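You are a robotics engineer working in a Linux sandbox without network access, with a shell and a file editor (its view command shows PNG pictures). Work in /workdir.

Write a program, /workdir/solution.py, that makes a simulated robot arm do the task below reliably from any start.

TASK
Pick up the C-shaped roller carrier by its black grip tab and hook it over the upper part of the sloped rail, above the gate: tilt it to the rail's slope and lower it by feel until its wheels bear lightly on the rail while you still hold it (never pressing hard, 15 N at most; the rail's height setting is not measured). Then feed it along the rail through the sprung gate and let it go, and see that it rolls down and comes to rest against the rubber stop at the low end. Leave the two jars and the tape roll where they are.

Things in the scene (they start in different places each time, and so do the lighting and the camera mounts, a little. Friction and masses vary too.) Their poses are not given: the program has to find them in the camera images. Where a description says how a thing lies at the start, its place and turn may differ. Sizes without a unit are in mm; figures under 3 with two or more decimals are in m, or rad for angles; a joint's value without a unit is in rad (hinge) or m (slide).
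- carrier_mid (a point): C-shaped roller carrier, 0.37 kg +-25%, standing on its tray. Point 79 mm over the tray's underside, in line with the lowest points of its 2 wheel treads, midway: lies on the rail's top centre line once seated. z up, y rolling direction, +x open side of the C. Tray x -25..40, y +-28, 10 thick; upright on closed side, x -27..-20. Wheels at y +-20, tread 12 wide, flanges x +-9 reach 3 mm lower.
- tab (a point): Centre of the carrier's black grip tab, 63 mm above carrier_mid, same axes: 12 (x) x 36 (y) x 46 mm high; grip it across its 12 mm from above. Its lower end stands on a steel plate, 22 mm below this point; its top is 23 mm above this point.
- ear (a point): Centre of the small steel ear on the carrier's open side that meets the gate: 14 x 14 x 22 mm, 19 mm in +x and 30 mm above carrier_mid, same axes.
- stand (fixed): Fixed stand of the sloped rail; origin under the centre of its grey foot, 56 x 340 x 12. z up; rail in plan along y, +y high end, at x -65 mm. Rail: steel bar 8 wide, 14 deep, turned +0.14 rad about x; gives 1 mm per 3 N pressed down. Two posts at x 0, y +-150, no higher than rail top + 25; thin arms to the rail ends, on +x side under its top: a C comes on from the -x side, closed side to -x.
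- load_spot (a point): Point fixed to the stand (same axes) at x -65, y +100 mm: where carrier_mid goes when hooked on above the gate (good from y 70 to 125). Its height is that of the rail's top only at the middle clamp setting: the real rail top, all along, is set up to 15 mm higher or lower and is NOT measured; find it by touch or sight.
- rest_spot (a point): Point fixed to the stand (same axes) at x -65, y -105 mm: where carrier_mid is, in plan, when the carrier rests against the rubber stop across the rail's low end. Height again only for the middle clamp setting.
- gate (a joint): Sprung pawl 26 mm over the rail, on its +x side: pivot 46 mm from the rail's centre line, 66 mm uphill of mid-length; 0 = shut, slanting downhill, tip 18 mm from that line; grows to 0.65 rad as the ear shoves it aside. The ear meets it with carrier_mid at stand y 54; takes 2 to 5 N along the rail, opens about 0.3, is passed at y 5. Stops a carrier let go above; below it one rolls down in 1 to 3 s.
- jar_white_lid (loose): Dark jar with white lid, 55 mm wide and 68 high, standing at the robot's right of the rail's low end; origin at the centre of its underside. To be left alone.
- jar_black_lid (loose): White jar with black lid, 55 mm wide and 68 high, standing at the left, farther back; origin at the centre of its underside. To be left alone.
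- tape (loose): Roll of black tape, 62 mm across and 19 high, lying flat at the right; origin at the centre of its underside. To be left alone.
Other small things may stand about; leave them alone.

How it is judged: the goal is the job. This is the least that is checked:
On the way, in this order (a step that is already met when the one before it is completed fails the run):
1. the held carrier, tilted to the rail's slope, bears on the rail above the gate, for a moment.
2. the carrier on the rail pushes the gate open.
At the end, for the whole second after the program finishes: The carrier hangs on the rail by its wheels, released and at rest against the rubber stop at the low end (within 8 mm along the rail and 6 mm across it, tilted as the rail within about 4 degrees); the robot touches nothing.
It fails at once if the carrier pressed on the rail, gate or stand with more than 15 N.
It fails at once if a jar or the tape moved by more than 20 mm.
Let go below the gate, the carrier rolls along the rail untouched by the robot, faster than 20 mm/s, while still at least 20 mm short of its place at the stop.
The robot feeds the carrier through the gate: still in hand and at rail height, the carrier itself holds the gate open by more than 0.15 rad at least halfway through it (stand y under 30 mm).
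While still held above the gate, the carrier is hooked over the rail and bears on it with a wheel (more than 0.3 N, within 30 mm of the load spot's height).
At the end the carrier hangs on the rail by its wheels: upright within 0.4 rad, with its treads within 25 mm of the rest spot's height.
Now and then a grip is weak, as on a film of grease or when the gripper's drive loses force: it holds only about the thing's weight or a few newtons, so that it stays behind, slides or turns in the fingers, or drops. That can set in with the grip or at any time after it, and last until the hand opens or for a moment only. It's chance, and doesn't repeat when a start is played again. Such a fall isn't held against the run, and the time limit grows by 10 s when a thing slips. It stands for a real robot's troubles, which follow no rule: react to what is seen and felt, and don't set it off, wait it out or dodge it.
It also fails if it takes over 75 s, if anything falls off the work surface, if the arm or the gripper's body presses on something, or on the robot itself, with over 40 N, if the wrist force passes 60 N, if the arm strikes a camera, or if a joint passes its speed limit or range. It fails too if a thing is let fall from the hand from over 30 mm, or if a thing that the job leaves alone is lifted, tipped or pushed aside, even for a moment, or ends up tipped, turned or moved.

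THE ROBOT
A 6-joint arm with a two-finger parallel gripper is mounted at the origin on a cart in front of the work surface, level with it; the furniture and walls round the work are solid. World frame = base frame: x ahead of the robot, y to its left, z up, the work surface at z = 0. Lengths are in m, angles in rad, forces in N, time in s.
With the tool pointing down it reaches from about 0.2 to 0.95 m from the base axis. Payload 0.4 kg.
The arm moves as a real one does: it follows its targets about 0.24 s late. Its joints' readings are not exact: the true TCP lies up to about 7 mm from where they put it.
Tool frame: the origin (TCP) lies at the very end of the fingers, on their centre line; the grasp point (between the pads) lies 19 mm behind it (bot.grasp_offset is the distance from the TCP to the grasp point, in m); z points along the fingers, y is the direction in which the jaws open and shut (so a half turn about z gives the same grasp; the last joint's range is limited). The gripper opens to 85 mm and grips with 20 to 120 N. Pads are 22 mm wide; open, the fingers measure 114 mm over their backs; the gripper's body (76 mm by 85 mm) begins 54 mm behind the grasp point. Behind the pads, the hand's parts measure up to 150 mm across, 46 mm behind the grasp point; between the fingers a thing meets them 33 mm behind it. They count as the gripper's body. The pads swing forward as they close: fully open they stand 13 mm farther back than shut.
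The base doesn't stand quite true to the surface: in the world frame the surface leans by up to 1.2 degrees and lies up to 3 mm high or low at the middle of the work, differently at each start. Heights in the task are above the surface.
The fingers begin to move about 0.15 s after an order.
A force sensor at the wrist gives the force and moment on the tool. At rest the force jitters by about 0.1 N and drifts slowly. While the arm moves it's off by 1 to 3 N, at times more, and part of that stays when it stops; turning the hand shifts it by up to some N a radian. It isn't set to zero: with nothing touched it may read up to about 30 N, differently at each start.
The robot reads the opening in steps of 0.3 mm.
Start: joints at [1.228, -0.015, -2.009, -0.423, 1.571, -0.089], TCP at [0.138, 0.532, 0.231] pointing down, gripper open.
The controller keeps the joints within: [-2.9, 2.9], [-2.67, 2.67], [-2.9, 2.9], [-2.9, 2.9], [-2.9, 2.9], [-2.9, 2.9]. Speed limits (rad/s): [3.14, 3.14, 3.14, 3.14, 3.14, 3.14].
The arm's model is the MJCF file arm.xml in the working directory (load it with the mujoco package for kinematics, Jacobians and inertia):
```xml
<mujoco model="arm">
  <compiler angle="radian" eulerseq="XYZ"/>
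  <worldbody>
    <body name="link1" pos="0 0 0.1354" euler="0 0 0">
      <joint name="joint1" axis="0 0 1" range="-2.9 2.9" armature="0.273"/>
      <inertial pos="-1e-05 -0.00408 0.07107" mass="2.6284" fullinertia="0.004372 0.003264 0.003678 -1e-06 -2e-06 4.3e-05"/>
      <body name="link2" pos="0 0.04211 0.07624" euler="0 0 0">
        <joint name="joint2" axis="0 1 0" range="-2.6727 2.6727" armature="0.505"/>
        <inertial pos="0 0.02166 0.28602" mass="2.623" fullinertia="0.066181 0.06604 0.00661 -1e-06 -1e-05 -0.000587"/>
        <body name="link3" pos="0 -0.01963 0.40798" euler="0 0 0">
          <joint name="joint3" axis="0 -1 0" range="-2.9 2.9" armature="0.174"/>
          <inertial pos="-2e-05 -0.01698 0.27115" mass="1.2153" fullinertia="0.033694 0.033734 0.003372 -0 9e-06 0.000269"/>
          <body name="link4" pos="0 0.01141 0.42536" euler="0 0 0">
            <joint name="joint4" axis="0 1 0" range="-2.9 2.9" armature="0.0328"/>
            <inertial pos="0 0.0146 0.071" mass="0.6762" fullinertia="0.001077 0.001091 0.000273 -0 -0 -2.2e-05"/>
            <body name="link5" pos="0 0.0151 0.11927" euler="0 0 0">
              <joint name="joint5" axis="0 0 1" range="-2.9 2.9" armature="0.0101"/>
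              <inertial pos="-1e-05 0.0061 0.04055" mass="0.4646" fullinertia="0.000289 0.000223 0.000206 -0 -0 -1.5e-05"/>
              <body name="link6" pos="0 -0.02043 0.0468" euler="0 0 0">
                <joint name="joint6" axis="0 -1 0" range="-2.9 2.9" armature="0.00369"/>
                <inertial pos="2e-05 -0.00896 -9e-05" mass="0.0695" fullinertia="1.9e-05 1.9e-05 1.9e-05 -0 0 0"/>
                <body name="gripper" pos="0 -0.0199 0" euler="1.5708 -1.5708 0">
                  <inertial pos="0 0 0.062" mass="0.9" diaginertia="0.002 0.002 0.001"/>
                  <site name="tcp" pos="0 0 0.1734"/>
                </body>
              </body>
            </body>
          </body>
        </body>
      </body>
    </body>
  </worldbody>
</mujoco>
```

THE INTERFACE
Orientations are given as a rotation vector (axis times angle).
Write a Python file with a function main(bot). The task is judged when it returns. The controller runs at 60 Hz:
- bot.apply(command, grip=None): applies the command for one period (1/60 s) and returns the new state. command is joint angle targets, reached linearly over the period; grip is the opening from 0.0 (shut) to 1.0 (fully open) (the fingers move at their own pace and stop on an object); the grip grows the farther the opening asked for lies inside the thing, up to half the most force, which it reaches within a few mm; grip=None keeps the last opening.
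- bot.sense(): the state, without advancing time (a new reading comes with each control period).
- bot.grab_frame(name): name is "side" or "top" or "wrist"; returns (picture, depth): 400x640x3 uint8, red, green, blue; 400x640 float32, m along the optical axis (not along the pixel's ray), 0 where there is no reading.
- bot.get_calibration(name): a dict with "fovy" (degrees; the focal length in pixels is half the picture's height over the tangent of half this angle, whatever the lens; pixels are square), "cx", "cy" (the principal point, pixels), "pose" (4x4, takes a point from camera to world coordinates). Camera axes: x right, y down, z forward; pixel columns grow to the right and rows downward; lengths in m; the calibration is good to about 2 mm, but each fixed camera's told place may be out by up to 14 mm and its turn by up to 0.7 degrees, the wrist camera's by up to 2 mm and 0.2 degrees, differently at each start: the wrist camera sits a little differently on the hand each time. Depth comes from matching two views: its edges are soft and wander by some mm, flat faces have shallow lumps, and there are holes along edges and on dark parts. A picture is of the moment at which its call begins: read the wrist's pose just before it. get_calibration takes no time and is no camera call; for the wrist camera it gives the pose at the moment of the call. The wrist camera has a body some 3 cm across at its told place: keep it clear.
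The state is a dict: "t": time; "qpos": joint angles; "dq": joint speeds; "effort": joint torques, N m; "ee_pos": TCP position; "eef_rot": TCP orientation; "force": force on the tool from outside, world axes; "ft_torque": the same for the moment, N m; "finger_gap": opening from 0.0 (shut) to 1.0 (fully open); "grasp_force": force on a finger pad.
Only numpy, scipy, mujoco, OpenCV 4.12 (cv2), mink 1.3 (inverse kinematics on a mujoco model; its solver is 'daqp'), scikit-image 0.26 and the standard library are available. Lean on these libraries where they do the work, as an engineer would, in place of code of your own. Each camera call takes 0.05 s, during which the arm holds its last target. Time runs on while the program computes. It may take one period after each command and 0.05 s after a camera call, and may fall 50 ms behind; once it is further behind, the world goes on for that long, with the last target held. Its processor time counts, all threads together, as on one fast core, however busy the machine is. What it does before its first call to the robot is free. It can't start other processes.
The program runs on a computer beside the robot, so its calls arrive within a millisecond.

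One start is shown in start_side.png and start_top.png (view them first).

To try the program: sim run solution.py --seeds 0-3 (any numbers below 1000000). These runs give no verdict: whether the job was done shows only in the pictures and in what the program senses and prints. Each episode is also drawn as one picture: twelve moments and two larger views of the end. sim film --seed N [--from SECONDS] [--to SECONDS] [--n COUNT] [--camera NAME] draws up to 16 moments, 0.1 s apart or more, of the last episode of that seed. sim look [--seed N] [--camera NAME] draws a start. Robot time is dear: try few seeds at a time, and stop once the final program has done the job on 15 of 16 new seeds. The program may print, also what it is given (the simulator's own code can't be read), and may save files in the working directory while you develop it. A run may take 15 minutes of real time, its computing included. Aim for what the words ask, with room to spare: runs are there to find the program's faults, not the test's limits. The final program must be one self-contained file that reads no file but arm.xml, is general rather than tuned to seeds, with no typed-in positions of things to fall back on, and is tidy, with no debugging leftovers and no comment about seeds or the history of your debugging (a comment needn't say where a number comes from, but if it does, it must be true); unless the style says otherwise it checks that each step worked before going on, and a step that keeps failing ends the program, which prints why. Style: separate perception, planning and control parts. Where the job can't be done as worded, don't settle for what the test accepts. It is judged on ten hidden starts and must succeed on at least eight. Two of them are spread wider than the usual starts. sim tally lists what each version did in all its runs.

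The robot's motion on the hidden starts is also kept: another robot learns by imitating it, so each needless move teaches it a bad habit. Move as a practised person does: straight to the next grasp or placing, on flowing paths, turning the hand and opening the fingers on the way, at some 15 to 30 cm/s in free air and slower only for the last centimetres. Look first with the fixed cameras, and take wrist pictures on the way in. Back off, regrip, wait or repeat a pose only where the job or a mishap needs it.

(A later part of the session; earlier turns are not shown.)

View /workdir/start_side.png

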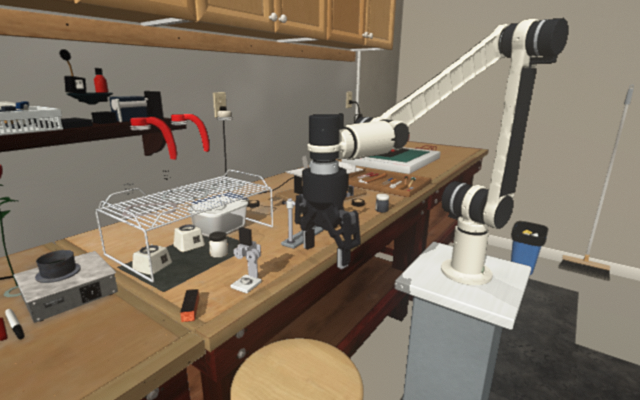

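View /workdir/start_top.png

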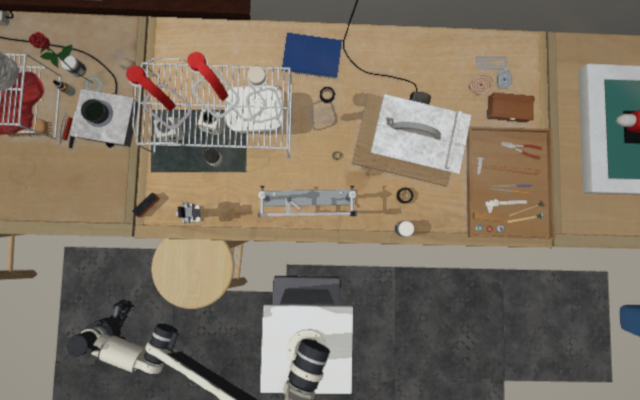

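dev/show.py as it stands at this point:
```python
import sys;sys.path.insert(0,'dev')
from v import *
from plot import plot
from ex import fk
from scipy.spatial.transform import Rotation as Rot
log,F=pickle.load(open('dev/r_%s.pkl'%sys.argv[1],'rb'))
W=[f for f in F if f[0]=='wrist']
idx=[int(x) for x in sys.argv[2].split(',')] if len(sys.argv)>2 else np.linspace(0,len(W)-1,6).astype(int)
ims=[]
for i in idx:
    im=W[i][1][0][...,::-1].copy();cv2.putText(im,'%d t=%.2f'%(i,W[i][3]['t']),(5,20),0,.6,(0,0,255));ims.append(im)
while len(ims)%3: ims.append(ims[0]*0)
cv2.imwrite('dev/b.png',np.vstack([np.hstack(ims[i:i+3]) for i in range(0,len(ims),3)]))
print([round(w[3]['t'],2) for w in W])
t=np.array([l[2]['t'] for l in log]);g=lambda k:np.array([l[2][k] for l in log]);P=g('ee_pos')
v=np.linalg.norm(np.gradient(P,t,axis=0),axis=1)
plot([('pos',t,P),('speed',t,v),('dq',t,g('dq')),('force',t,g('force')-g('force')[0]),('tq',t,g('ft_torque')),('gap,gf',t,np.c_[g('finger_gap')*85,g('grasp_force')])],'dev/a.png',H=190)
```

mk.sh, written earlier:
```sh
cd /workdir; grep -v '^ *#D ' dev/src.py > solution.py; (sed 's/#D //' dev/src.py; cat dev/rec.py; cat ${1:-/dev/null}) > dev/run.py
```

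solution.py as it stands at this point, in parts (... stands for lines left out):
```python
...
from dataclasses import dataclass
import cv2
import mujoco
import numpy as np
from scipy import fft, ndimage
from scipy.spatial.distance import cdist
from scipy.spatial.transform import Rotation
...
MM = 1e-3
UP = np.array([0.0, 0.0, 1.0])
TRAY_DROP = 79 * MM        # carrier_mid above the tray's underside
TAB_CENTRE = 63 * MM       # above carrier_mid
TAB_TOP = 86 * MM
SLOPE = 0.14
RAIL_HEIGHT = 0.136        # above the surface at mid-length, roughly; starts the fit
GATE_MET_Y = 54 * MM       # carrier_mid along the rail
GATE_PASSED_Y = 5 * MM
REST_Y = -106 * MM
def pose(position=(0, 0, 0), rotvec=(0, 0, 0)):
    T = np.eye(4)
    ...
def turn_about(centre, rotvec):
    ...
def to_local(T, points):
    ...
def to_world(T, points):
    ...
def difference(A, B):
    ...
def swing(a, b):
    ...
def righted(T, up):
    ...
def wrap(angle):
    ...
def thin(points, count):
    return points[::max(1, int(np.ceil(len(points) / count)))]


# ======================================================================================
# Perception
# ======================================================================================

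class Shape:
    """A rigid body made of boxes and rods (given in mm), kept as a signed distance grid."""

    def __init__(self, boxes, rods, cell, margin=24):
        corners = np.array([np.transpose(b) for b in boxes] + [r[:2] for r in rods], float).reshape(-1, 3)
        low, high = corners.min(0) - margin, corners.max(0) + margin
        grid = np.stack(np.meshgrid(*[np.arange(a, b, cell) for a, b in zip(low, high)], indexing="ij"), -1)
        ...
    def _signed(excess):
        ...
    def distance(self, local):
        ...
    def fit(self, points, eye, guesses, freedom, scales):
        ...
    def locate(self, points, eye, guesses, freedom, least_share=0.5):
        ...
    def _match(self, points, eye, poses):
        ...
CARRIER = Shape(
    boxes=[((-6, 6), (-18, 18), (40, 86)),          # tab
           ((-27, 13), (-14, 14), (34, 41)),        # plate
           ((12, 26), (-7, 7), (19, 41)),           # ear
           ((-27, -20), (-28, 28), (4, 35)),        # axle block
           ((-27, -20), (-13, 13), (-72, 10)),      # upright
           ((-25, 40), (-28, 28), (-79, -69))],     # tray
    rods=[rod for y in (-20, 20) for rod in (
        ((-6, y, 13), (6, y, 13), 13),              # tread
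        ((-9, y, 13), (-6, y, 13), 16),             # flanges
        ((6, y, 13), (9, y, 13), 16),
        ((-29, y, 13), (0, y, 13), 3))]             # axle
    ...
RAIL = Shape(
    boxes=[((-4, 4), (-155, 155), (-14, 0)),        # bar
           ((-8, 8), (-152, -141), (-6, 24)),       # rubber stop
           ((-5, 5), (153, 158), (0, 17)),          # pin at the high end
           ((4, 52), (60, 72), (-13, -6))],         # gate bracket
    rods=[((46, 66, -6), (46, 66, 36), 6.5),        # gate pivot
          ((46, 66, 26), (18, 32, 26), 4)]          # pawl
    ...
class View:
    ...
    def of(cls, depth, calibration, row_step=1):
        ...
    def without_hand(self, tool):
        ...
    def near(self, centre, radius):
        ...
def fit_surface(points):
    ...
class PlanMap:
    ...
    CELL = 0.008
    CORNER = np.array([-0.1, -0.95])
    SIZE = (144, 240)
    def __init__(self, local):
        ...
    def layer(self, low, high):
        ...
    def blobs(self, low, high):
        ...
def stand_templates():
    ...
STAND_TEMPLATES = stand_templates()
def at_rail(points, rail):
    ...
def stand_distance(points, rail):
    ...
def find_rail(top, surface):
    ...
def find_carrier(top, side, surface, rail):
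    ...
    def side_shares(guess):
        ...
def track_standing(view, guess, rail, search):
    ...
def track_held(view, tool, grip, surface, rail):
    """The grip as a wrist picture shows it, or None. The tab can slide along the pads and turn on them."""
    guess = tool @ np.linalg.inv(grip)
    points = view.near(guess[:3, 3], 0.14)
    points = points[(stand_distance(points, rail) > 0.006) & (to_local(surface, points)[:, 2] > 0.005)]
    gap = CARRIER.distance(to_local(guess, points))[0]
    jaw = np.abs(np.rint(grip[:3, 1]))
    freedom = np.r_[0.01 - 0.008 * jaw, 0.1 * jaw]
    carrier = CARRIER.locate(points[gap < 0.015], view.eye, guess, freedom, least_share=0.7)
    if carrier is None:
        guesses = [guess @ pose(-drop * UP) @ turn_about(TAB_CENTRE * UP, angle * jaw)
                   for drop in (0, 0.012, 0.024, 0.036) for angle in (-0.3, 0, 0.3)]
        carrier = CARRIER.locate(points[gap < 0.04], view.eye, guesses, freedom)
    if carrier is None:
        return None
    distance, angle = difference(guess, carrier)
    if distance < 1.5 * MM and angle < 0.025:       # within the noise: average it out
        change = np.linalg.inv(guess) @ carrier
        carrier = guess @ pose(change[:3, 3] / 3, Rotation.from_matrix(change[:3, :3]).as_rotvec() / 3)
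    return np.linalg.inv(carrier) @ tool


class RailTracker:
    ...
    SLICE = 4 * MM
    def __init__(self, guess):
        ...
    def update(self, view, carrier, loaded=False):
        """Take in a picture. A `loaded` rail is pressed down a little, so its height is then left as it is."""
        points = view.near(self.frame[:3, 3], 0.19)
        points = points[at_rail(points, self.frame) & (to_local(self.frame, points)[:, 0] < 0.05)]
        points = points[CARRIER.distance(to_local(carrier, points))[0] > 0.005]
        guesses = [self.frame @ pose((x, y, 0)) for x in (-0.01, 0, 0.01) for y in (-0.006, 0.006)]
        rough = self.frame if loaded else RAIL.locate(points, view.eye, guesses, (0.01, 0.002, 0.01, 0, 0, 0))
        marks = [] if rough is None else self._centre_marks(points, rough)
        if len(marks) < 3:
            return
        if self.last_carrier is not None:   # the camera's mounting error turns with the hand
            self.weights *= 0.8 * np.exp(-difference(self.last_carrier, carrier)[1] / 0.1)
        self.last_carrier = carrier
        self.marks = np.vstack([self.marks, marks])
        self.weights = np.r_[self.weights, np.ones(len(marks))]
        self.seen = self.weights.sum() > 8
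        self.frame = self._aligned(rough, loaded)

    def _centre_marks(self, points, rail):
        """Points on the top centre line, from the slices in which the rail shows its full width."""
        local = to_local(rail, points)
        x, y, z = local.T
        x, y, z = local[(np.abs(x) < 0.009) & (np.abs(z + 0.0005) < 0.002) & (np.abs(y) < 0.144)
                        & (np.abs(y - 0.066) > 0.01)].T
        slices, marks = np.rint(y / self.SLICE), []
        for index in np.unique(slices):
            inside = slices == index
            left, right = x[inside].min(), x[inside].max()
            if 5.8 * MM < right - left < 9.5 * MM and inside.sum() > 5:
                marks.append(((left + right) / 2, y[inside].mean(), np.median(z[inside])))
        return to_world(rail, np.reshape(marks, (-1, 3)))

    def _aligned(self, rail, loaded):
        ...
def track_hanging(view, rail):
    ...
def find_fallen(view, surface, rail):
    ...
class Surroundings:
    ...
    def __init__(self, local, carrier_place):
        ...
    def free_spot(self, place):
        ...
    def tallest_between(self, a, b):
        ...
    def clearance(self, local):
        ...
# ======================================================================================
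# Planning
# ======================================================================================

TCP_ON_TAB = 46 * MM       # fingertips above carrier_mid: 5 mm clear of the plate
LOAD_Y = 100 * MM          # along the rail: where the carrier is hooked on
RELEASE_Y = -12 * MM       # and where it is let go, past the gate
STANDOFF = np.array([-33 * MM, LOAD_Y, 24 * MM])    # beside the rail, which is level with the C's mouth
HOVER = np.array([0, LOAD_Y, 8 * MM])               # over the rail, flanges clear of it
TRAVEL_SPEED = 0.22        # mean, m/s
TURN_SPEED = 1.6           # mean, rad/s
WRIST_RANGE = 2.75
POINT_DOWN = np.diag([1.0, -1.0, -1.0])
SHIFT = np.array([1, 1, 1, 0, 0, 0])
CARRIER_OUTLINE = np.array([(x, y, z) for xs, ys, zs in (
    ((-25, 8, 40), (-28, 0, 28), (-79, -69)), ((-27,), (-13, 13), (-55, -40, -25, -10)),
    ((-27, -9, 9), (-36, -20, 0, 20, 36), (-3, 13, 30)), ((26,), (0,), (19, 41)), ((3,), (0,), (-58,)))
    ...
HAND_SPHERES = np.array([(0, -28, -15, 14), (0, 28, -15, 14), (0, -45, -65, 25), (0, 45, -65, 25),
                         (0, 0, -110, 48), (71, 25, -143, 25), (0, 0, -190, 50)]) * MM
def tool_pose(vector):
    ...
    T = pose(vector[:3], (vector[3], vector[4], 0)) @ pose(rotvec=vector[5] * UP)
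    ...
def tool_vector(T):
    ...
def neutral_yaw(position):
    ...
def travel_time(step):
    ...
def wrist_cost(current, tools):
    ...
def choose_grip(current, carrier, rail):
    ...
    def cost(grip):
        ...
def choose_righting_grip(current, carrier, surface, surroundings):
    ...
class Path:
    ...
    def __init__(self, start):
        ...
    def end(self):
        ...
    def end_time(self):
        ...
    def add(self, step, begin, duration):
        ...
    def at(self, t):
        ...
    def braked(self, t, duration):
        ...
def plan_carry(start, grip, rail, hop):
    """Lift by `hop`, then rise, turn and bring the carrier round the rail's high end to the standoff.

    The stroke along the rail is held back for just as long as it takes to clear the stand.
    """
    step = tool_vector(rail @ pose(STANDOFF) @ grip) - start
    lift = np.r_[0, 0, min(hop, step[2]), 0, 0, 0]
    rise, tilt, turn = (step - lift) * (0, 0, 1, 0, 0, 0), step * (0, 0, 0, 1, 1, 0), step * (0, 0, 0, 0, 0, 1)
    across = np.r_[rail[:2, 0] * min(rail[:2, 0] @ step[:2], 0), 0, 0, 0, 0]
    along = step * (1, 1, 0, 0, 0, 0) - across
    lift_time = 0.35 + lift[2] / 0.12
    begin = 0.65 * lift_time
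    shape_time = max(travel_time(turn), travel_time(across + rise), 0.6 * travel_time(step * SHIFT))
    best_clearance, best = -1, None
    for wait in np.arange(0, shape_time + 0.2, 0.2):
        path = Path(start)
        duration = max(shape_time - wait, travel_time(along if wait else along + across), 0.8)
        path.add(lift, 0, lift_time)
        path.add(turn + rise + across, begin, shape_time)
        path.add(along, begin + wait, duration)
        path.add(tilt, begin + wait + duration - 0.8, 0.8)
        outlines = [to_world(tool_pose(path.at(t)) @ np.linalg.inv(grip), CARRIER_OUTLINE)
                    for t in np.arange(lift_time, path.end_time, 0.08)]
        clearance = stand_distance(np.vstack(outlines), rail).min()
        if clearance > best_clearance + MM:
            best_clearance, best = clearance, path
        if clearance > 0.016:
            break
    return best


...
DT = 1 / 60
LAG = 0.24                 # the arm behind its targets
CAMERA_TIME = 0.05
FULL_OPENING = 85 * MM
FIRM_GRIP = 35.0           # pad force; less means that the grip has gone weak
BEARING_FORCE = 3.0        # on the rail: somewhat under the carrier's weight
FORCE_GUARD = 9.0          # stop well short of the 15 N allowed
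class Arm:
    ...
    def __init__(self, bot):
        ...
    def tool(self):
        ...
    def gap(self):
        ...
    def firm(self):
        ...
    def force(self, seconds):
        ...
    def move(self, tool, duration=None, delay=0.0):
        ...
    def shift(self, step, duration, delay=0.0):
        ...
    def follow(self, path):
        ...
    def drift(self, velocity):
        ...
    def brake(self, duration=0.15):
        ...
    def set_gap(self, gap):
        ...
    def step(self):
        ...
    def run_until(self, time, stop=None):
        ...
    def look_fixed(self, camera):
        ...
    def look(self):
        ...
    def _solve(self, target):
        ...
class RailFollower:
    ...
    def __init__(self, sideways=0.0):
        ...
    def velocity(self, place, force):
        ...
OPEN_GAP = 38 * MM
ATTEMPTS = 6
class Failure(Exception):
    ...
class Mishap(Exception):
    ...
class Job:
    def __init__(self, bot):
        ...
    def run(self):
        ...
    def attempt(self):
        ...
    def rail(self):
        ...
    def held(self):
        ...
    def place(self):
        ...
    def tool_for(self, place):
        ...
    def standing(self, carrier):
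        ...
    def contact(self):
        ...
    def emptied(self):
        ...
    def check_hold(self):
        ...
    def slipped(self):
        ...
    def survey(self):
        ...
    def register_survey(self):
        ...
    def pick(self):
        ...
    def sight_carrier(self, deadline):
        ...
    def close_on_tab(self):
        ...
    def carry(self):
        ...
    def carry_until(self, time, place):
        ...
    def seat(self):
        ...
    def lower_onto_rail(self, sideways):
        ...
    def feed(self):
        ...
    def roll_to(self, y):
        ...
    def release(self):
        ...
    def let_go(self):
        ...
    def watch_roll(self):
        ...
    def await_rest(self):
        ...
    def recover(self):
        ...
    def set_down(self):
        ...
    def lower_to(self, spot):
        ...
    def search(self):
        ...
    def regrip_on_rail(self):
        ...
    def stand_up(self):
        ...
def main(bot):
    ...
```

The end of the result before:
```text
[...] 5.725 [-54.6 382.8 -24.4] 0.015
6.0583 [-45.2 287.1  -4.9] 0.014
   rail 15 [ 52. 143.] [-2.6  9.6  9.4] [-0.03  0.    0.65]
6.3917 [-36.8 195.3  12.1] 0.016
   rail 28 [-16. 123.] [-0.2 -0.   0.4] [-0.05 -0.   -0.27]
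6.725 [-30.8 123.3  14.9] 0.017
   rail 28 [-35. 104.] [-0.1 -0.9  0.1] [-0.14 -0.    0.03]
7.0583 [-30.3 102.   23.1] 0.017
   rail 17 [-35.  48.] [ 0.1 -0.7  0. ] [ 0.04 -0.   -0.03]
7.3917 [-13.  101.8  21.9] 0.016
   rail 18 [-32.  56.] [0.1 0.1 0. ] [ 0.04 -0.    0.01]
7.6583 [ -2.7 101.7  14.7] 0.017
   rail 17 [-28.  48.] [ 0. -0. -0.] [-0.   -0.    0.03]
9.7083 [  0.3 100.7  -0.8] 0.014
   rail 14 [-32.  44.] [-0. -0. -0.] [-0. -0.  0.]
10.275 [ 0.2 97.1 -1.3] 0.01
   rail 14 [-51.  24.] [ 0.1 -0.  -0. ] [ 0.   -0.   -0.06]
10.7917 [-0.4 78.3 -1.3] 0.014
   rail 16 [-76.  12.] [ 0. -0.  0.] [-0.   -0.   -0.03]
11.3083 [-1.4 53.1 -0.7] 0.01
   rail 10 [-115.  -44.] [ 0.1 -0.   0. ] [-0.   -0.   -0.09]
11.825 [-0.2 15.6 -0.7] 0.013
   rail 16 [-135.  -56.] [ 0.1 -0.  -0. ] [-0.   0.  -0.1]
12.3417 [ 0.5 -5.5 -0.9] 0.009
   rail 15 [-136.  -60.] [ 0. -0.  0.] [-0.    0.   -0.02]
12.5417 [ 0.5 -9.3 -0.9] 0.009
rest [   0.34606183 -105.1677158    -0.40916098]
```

```bash
cd /workdir; cat > dev/t4.py <<'E'
import sys,time;sys.path.insert(0,'dev')
from run import *
ims=[]
for key,ts in (('10587',(6.2,6.5,6.8,11.3)),('79277',(7.0,9.7))):
    log,F=pickle.load(open('dev/r_%s.pkl'%key,'rb'));T=np.array([l[2]['t'] for l in log])
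    for t in ts:
        n,f,c,s=[x for x in F if x[3]['t']>t][0];rail=log[T.searchsorted(6.6 if key=='10587' else 9)][3]
        v=View.of(f[1],c,1).without_hand(pose(s['ee_pos'],s['eef_rot']));L=to_local(rail,v.points);L=L[(abs(L[:,0])<.014)&(abs(L[:,1])<.16)&(abs(L[:,2])<.008)]
        im=np.zeros((170,1600,3),'u1');col=cv2.applyColorMap(np.clip(L[:,2]/.008*128+128,0,255).astype('u1')[:,None],cv2.COLORMAP_TURBO)[:,0]
        for g in(-4,0,4):cv2.line(im,(0,85+g*6),(1600,85+g*6),(90,90,90))
        for p,cc in zip(L,col):cv2.circle(im,(int((p[1]+.08)*6500),int(85+p[0]*6000)),1,cc.tolist(),-1)
        ims.append(im)
cv2.imwrite('dev/a.png',np.vstack(ims))
E
python dev/t4.py
```

View /workdir/dev/a.png

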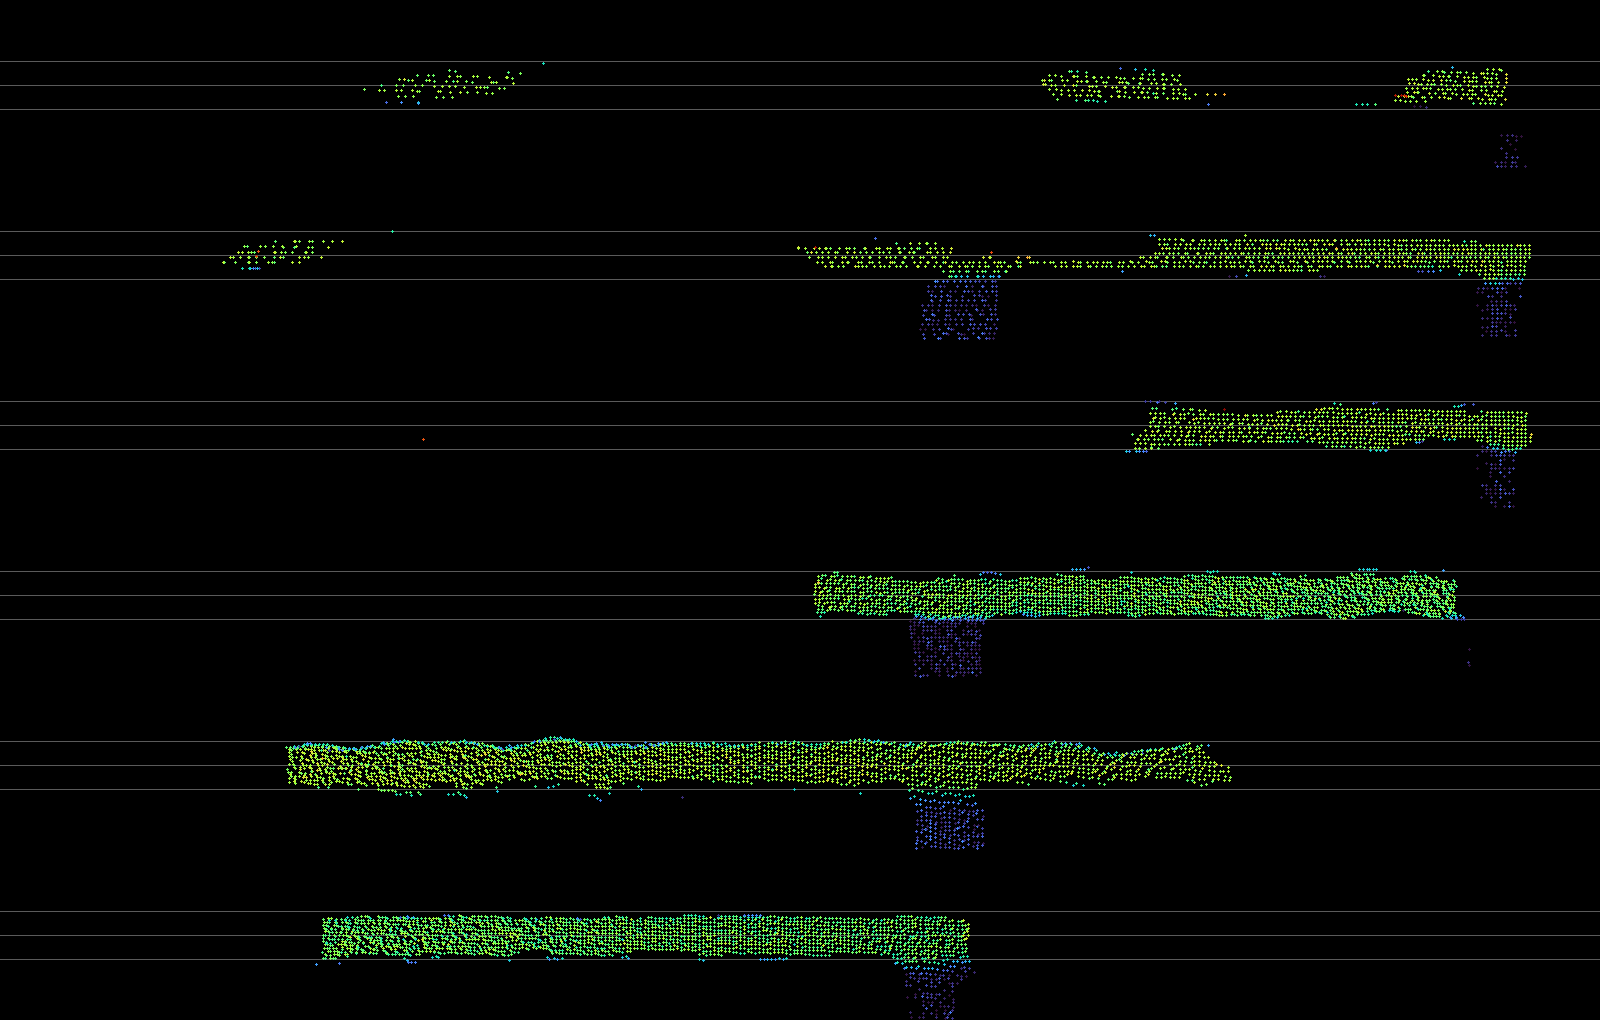

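```bash
cd /workdir; python - <<'E'
s=open('dev/src.py').read()
def rep(a,b):
    global s
    assert s.count(a)>=1,a
    s=s.replace(a,b)
rep("5.8 * MM < right","4.2 * MM < right")
rep("STANDOFF = np.array([-33","STANDOFF = np.array([-37")
rep('''        marks = [] if rough is None else self._centre_marks(points, rough)
        if len(marks) < 3:
            return
''','''        if rough is None:
            return
        marks = self._centre_marks(points, rough)
        if len(marks) < 3:
            if not self.seen:
                #D print("   rough", (to_local(self.frame, rough[:3,3])*1e3).round(1))
                self.frame = rough
            return
''')
rep('        #D print("      share"','        #D if shares[0] < .8: print("      share"')
open('dev/src.py','w').write(s)
E
cat > dev/probe.py <<'E'
_feed=Job.feed
def _probe(self):
    arm=self.arm;out=[]
    for sg in (1,-1):
        for i in range(400):
            f=self.contact();arm.drift(self.rail[:3,:3]@np.array([sg*.002,0,1.2e-3*(f[2]-1.5)]));arm.step()
            if -sg*f[0]>3.5:break
        out.append(self.place()[0]*1e3)
    print('PROBE uphill' if self.grip[1,0]>0 else 'PROBE downhill',np.round(out,2),np.mean(out).round(2))
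    arm.run_until(arm.shift(self.rail[:3,0]*(np.mean(out)*1e-3-self.place()[0]+.0005),.4)+.4);_feed(self)
Job.feed=_probe
E
sh dev/mk.sh dev/probe.py; sim run dev/run.py --seeds 2-7 > dev/o.txt; grep -v '^    t ' dev/o.txt | awk '/   rail/{n++; if(n>5)next} /^seed/{n=0} 1'
```

```text
seed 2: ran (24.14 s, 0.07 s of it while the program computed)
  peaks (forces smoothed over 0.04 s; joint_speed as a share of its limit): {'wrist_N': 6.81, 'joint_speed': 0.71}
  printed:
    carry plan 1.2000000000000002 0.017072267461687322 3.52018079350751 0.03
    3.9 s: the grip has gone weak
    carry plan 1.2000000000000002 0.016709646408162415 3.5305838915985475 0.03
          share 763 [0.74]
       rail 12 [100. 143.] [-1.1  3.9  8.6] [-0.24 -0.    1.24]
       rail 28 [ 20. 142.] [-0.3 -3.2  0.3] [-0.   -0.   -0.06]
       rail 32 [  0. 140.] [-0.1 -0.1  0.1] [-0.01 -0.   -0.12]
       rail 33 [-31. 112.] [-0.1  0.5  0.1] [-0.12 -0.   -0.  ]
       rail 24 [-34.  55.] [ 0.  -1.8  0. ] [-0.02 -0.   -0.03]
    seated 11.5083 [  0.2 100.1  -0.6] [-0.5  0.   3. ]
    PROBE downhill [ 3.03 -1.53] 0.75
    rest 22.7917 [  -1.9 -104.7   -0.9] [ 0.1 -0.5  0. ]
    done: the carrier hangs on the rail, at rest against the stop
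    key 54182
seed 3: ran (21.63 s, 0.08 s of it while the program computed)
  peaks (forces smoothed over 0.04 s; joint_speed as a share of its limit): {'wrist_N': 7.06, 'joint_speed': 0.71}
  printed:
    carry plan 1.4000000000000001 0.01786611877359752 3.326381068211262 0.03
       rough [ -4.4  -0.5 -10.2]
          share 611 [0.46]
          share 209 [0.64]
       rough [11.4  8.4  1.1]
          share 198 [0.77]
       rough [-3.  -0.5  0.7]
          share 1405 [0.78]
       rail 18 [ 77. 143.] [-2.8 -7.7  0.7] [ 0.11 -0.   -2.32]
       rail 30 [ 12. 143.] [0.1 0.6 0.3] [-0.11  0.    0.18]
       rail 33 [-31. 111.] [-0.2  0.4  0.2] [-0.12  0.   -0.03]
       rail 24 [-36.  55.] [ 0.  -0.1  0.1] [ 0.04 -0.    0.  ]
       rail 23 [-32.  55.] [ 0.  -0.7  0. ] [ 0.02 -0.    0.05]
    seated 9.2333 [  0.4 100.2  -1. ] [-0.5  0.4  3.2]
    PROBE downhill [ 2.96 -1.61] 0.68
    rest 20.2833 [  -1.3 -106.1   -0.9] [ 0.1 -1.4  0. ]
    done: the carrier hangs on the rail, at rest against the stop
    key 58770
seed 4: ran (20.55 s, 0.08 s of it while the program computed)
  peaks (forces smoothed over 0.04 s; joint_speed as a share of its limit): {'wrist_N': 7.5, 'joint_speed': 0.25}
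  printed:
    carry plan 0.0 0.01981045628187901 2.3878268563447937 0.03
          share 344 [0.53]
       rough [1.2 7.1 4.8]
          share 816 [0.71]
       rail 12 [ 80. 143.] [-1.4 -0.4  1.8] [0.02 0.   1.54]
          share 1107 [0.79]
       rail 20 [-36. 143.] [0.  0.3 0.2] [-0.12 -0.   -0.41]
          share 815 [0.79]
       rail 12 [100. 142.] [ 0.  -1.  -0.1] [-0.04 -0.   -0.13]
          share 585 [0.74]
       rail 3 [132. 139.] [-0.   0.9 -0. ] [-0.01  0.    0.02]
    seated 8.2667 [  0.4 100.2  -0.9] [-0.4  0.3  3.1]
    PROBE uphill [ 1.84 -2.69] -0.42
       rail 4 [132. 143.] [0. 0. 0.] [-0.    0.   -0.04]
    rest 19.2 [  -2.1 -106.4   -0.8] [ 0.  -1.7 -0. ]
    done: the carrier hangs on the rail, at rest against the stop
    key 79155
seed 5: ran (20.99 s, 0.07 s of it while the program computed)
  peaks (forces smoothed over 0.04 s; joint_speed as a share of its limit): {'wrist_N': 6.63, 'joint_speed': 0.41}
  printed:
    carry plan 0.2 0.018253245363590315 1.7356767054265323 0.03
          share 216 [0.8]
       rough [ -0.8   8.9 -13.9]
          share 365 [0.71]
       rough [0.7 0.5 7.5]
          share 403 [0.63]
       rail 10 [ 20. 140.] [ 0.6 -3.   4.8] [-0.21  0.    0.71]
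          share 1021 [0.79]
       rail 13 [-20. 143.] [-0.2 -4.9  0.2] [-0.1   0.    0.07]
          share 775 [0.76]
       rail 10 [104. 143.] [ 0.1 -0.5 -0.1] [-0.08 -0.   -0.06]
          share 644 [0.73]
       rail 3 [136. 143.] [ 0.   0.4 -0. ] [-0.06 -0.   -0.08]
    seated 9.025 [  0.3 100.1  -0.9] [-0.4  0.2  3.1]
    PROBE uphill [ 1.54 -2.98] -0.72
       rail 3 [136. 143.] [-0.  0. -0.] [ 0.   -0.    0.03]
    rest 19.6417 [  -2.2 -105.4   -1. ] [ 0. -2. -0.]
    done: the carrier hangs on the rail, at rest against the stop
    key 86127
seed 6: ran (21.01 s, 0.07 s of it while the program computed)
  peaks (forces smoothed over 0.04 s; joint_speed as a share of its limit): {'wrist_N': 6.25, 'joint_speed': 0.68}
  printed:
    carry plan 1.0 0.017625484069725306 2.530519741419039 0.03
          share 2251 [0.71]
       rail 18 [ 52. 143.] [2.8 0.8 9.1] [-0.11 -0.   -0.6 ]
          share 2142 [0.76]
       rail 20 [ 52. 143.] [-1.   0.1  0.1] [ 0.01  0.   -0.04]
          share 672 [0.72]
       rail 12 [101. 143.] [-2.1  2.7  0.3] [ 0.12  0.   -0.55]
       rail 25 [ 32. 142.] [-1.1 -2.9  0.3] [0.   0.   0.44]
       rail 30 [ 12. 144.] [-0.1  0.5  0. ] [-0.02 -0.   -0.16]
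    seated 8.825 [  0.3 100.   -0.6] [-0.7  0.5  3. ]
    PROBE downhill [ 2.81 -1.75] 0.53
    rest 19.6583 [  -1.3 -106.    -0.5] [ 0. -0. -0.]
    done: the carrier hangs on the rail, at rest against the stop
    key 32371
seed 7: ran (20.66 s, 0.07 s of it while the program computed)
  peaks (forces smoothed over 0.04 s; joint_speed as a share of its limit): {'wrist_N': 6.08, 'joint_speed': 0.43}
  printed:
          share 815 [0.33]
    carry plan 0.0 0.017615161408379133 1.9150619514919103 0.03
          share 663 [0.66]
       rail 4 [133. 143.] [-3.  -1.5 -2.2] [-0.02 -0.   -0.13]
       rail 24 [ 36. 143.] [-1.7  0.6  0.5] [ 0.15 -0.   -0.97]
       rail 32 [  4. 143.] [-0.1  0.6  0.3] [ 0.07 -0.   -0.16]
       rail 33 [-35. 108.] [-0.2  0.1  0.1] [-0.07  0.    0.05]
       rail 24 [-35.  55.] [-0.  -0.1  0. ] [-0.02  0.    0.1 ]
    seated 8.025 [  0.3 100.3  -0.6] [-0.8  0.3  3.3]
    PROBE downhill [ 2.99 -1.54] 0.73
    rest 19.3083 [  -1.  -105.3   -0.3] [ 0.2 -0.7  0.1]
    done: the carrier hangs on the rail, at rest against the stop
    key 31885
seed 2 drawn, picture: /workdir/pics/film_29_2.png
seed 3 drawn, picture: /workdir/pics/film_29_3.png
seed 4 drawn, picture: /workdir/pics/film_29_4.png
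seed 5 drawn, picture: /workdir/pics/film_29_5.png
seed 6 drawn, picture: /workdir/pics/film_29_6.png
seed 7 drawn, picture: /workdir/pics/film_29_7.png
6 run
```

```bash
cd /workdir; python - <<'E'
s=open('dev/src.py').read()
def rep(a,b):
    global s
    assert s.count(a)>=1,a
    s=s.replace(a,b)
rep('''        if rough is None:
            return
        marks = self._centre_marks(points, rough)
        if len(marks) < 3:
            if not self.seen:
                #D print("   rough", (to_local(self.frame, rough[:3,3])*1e3).round(1))
                self.frame = rough
            return
''','''        marks = [] if rough is None else self._centre_marks(points, rough)
        if len(marks) < 3:
            return
''')
rep('''    distance, angle = difference(guess, carrier)
    if distance < 1.5''','''    carrier[:3, 3] += HELD_FIT_BIAS * tool[:3, 1]
    distance, angle = difference(guess, carrier)
    if distance < 1.5''')
rep('''class Shape:''','''HELD_FIT_BIAS = 0.6 * MM   # a held carrier lies this much nearer the camera's side than its fit (found by touch)


class Shape:''')
a=s.index("    lift_time = 0.35");b=s.index("        outlines = [")
s=s[:a]+'''    lift_time = 0.35 + lift[2] / 0.12
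    begin, turn_time = 0.6 * lift_time, travel_time(turn)
    best_clearance, best = -1, None
    for wait in np.arange(0, 2.1, 0.15):
        path = Path(start)
        duration = max(turn_time - wait, travel_time(along), 0.9)
        path.add(lift, 0, lift_time)
        path.add(turn, begin, max(turn_time, wait + 0.5 * duration))
        path.add(across, begin, max(travel_time(across), wait + 0.6 * duration))
        path.add(rise, begin, max(travel_time(rise), wait + 0.7 * duration))
        path.add(along, begin + wait, duration)
        path.add(tilt, begin + wait + duration - 0.9, 0.9)
'''+s[b:]
open('dev/src.py','w').write(s)
E
grep -A22 'seed 2: ran' dev/o.txt; python dev/show.py 54182 2,3,4,5,6,7
```

View /workdir/dev/a.png

```text
seed 2: ran (24.14 s, 0.07 s of it while the program computed)
  peaks (forces smoothed over 0.04 s; joint_speed as a share of its limit): {'wrist_N': 6.81, 'joint_speed': 0.71}
  printed:
    t 3.52 [  37.   433.6 -118.5] grip [ 0.4 -0.1 46.3] slip [0. 0.] 59
    carry plan 1.2000000000000002 0.017072267461687322 3.52018079350751 0.03
    t 3.86 [  36.8  433.7 -118.7] grip [ 0.7 -0.1 46.5] slip [0.4 0. ] 59
    t 3.94 [  35.   432.  -118.7] grip [ 1.  -0.1 46.6] slip [0.7 0. ] 30
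    3.9 s: the grip has gone weak
    t 4.01 [  34.3  431.4 -118.9] grip [ 1.2 -0.3 49.2] slip [3. 0.] 27
    t 5.51 [  40.6  435.6 -118.8] grip [ 0.1  0.1 46.3] slip [0. 0.] 61
    carry plan 1.2000000000000002 0.016709646408162415 3.5305838915985475 0.03
    t 5.84 [  40.3  435.4 -119.2] grip [ 0.3  0.2 46.5] slip [0.4 0. ] 62
    t 6.17 [  38.2  439.  -102.3] grip [ 0.6  0.2 46.6] slip [0.6 0. ] 61
    t 6.51 [ 38.4 440.5 -89.1] grip [ 0.8  0.3 46.7] slip [0.9 0. ] 61
    t 6.84 [ 33.1 443.4 -80.2] grip [ 0.8  0.3 46.7] slip [0.9 0. ] 61
    t 7.17 [ 21.5 444.5 -71.4] grip [ 0.9  0.2 46.8] slip [1.  0.1] 61
    t 7.51 [  6.1 440.1 -59.9] grip [ 1.   0.2 46.8] slip [1.  0.1] 61
    t 7.84 [ -8.9 398.8 -41.7] grip [ 0.9  0.2 46.8] slip [1. 0.] 61
    t 8.18 [-20.8 321.1 -18.8] grip [ 1.   0.2 46.8] slip [1.1 0. ] 61
    t 8.49 [-28.9 233.1   2.2] grip [ 1.2  0.3 46.7] slip [1.2 0. ] 61
          share 763 [0.74]
       rail 12 [100. 143.] [-1.1  3.9  8.6] [-0.24 -0.    1.24]
    t 8.81 [-31.  152.7  10.2] grip [ 1.2  0.2 46.7] slip [1.3 0. ] 61
[1.69, 2.08, 2.46, 3.52, 3.86, 3.94, 4.01, 4.39, 5.51, 5.84, 6.17, 6.51, 6.84, 7.17, 7.51, 7.84, 8.18, 8.49, 8.81, 8.91, 9.22, 9.54, 9.82, 11.51, 18.68, 19.21, 19.74, 20.27, 20.81, 20.93, 22.12, 22.46, 22.79]
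```

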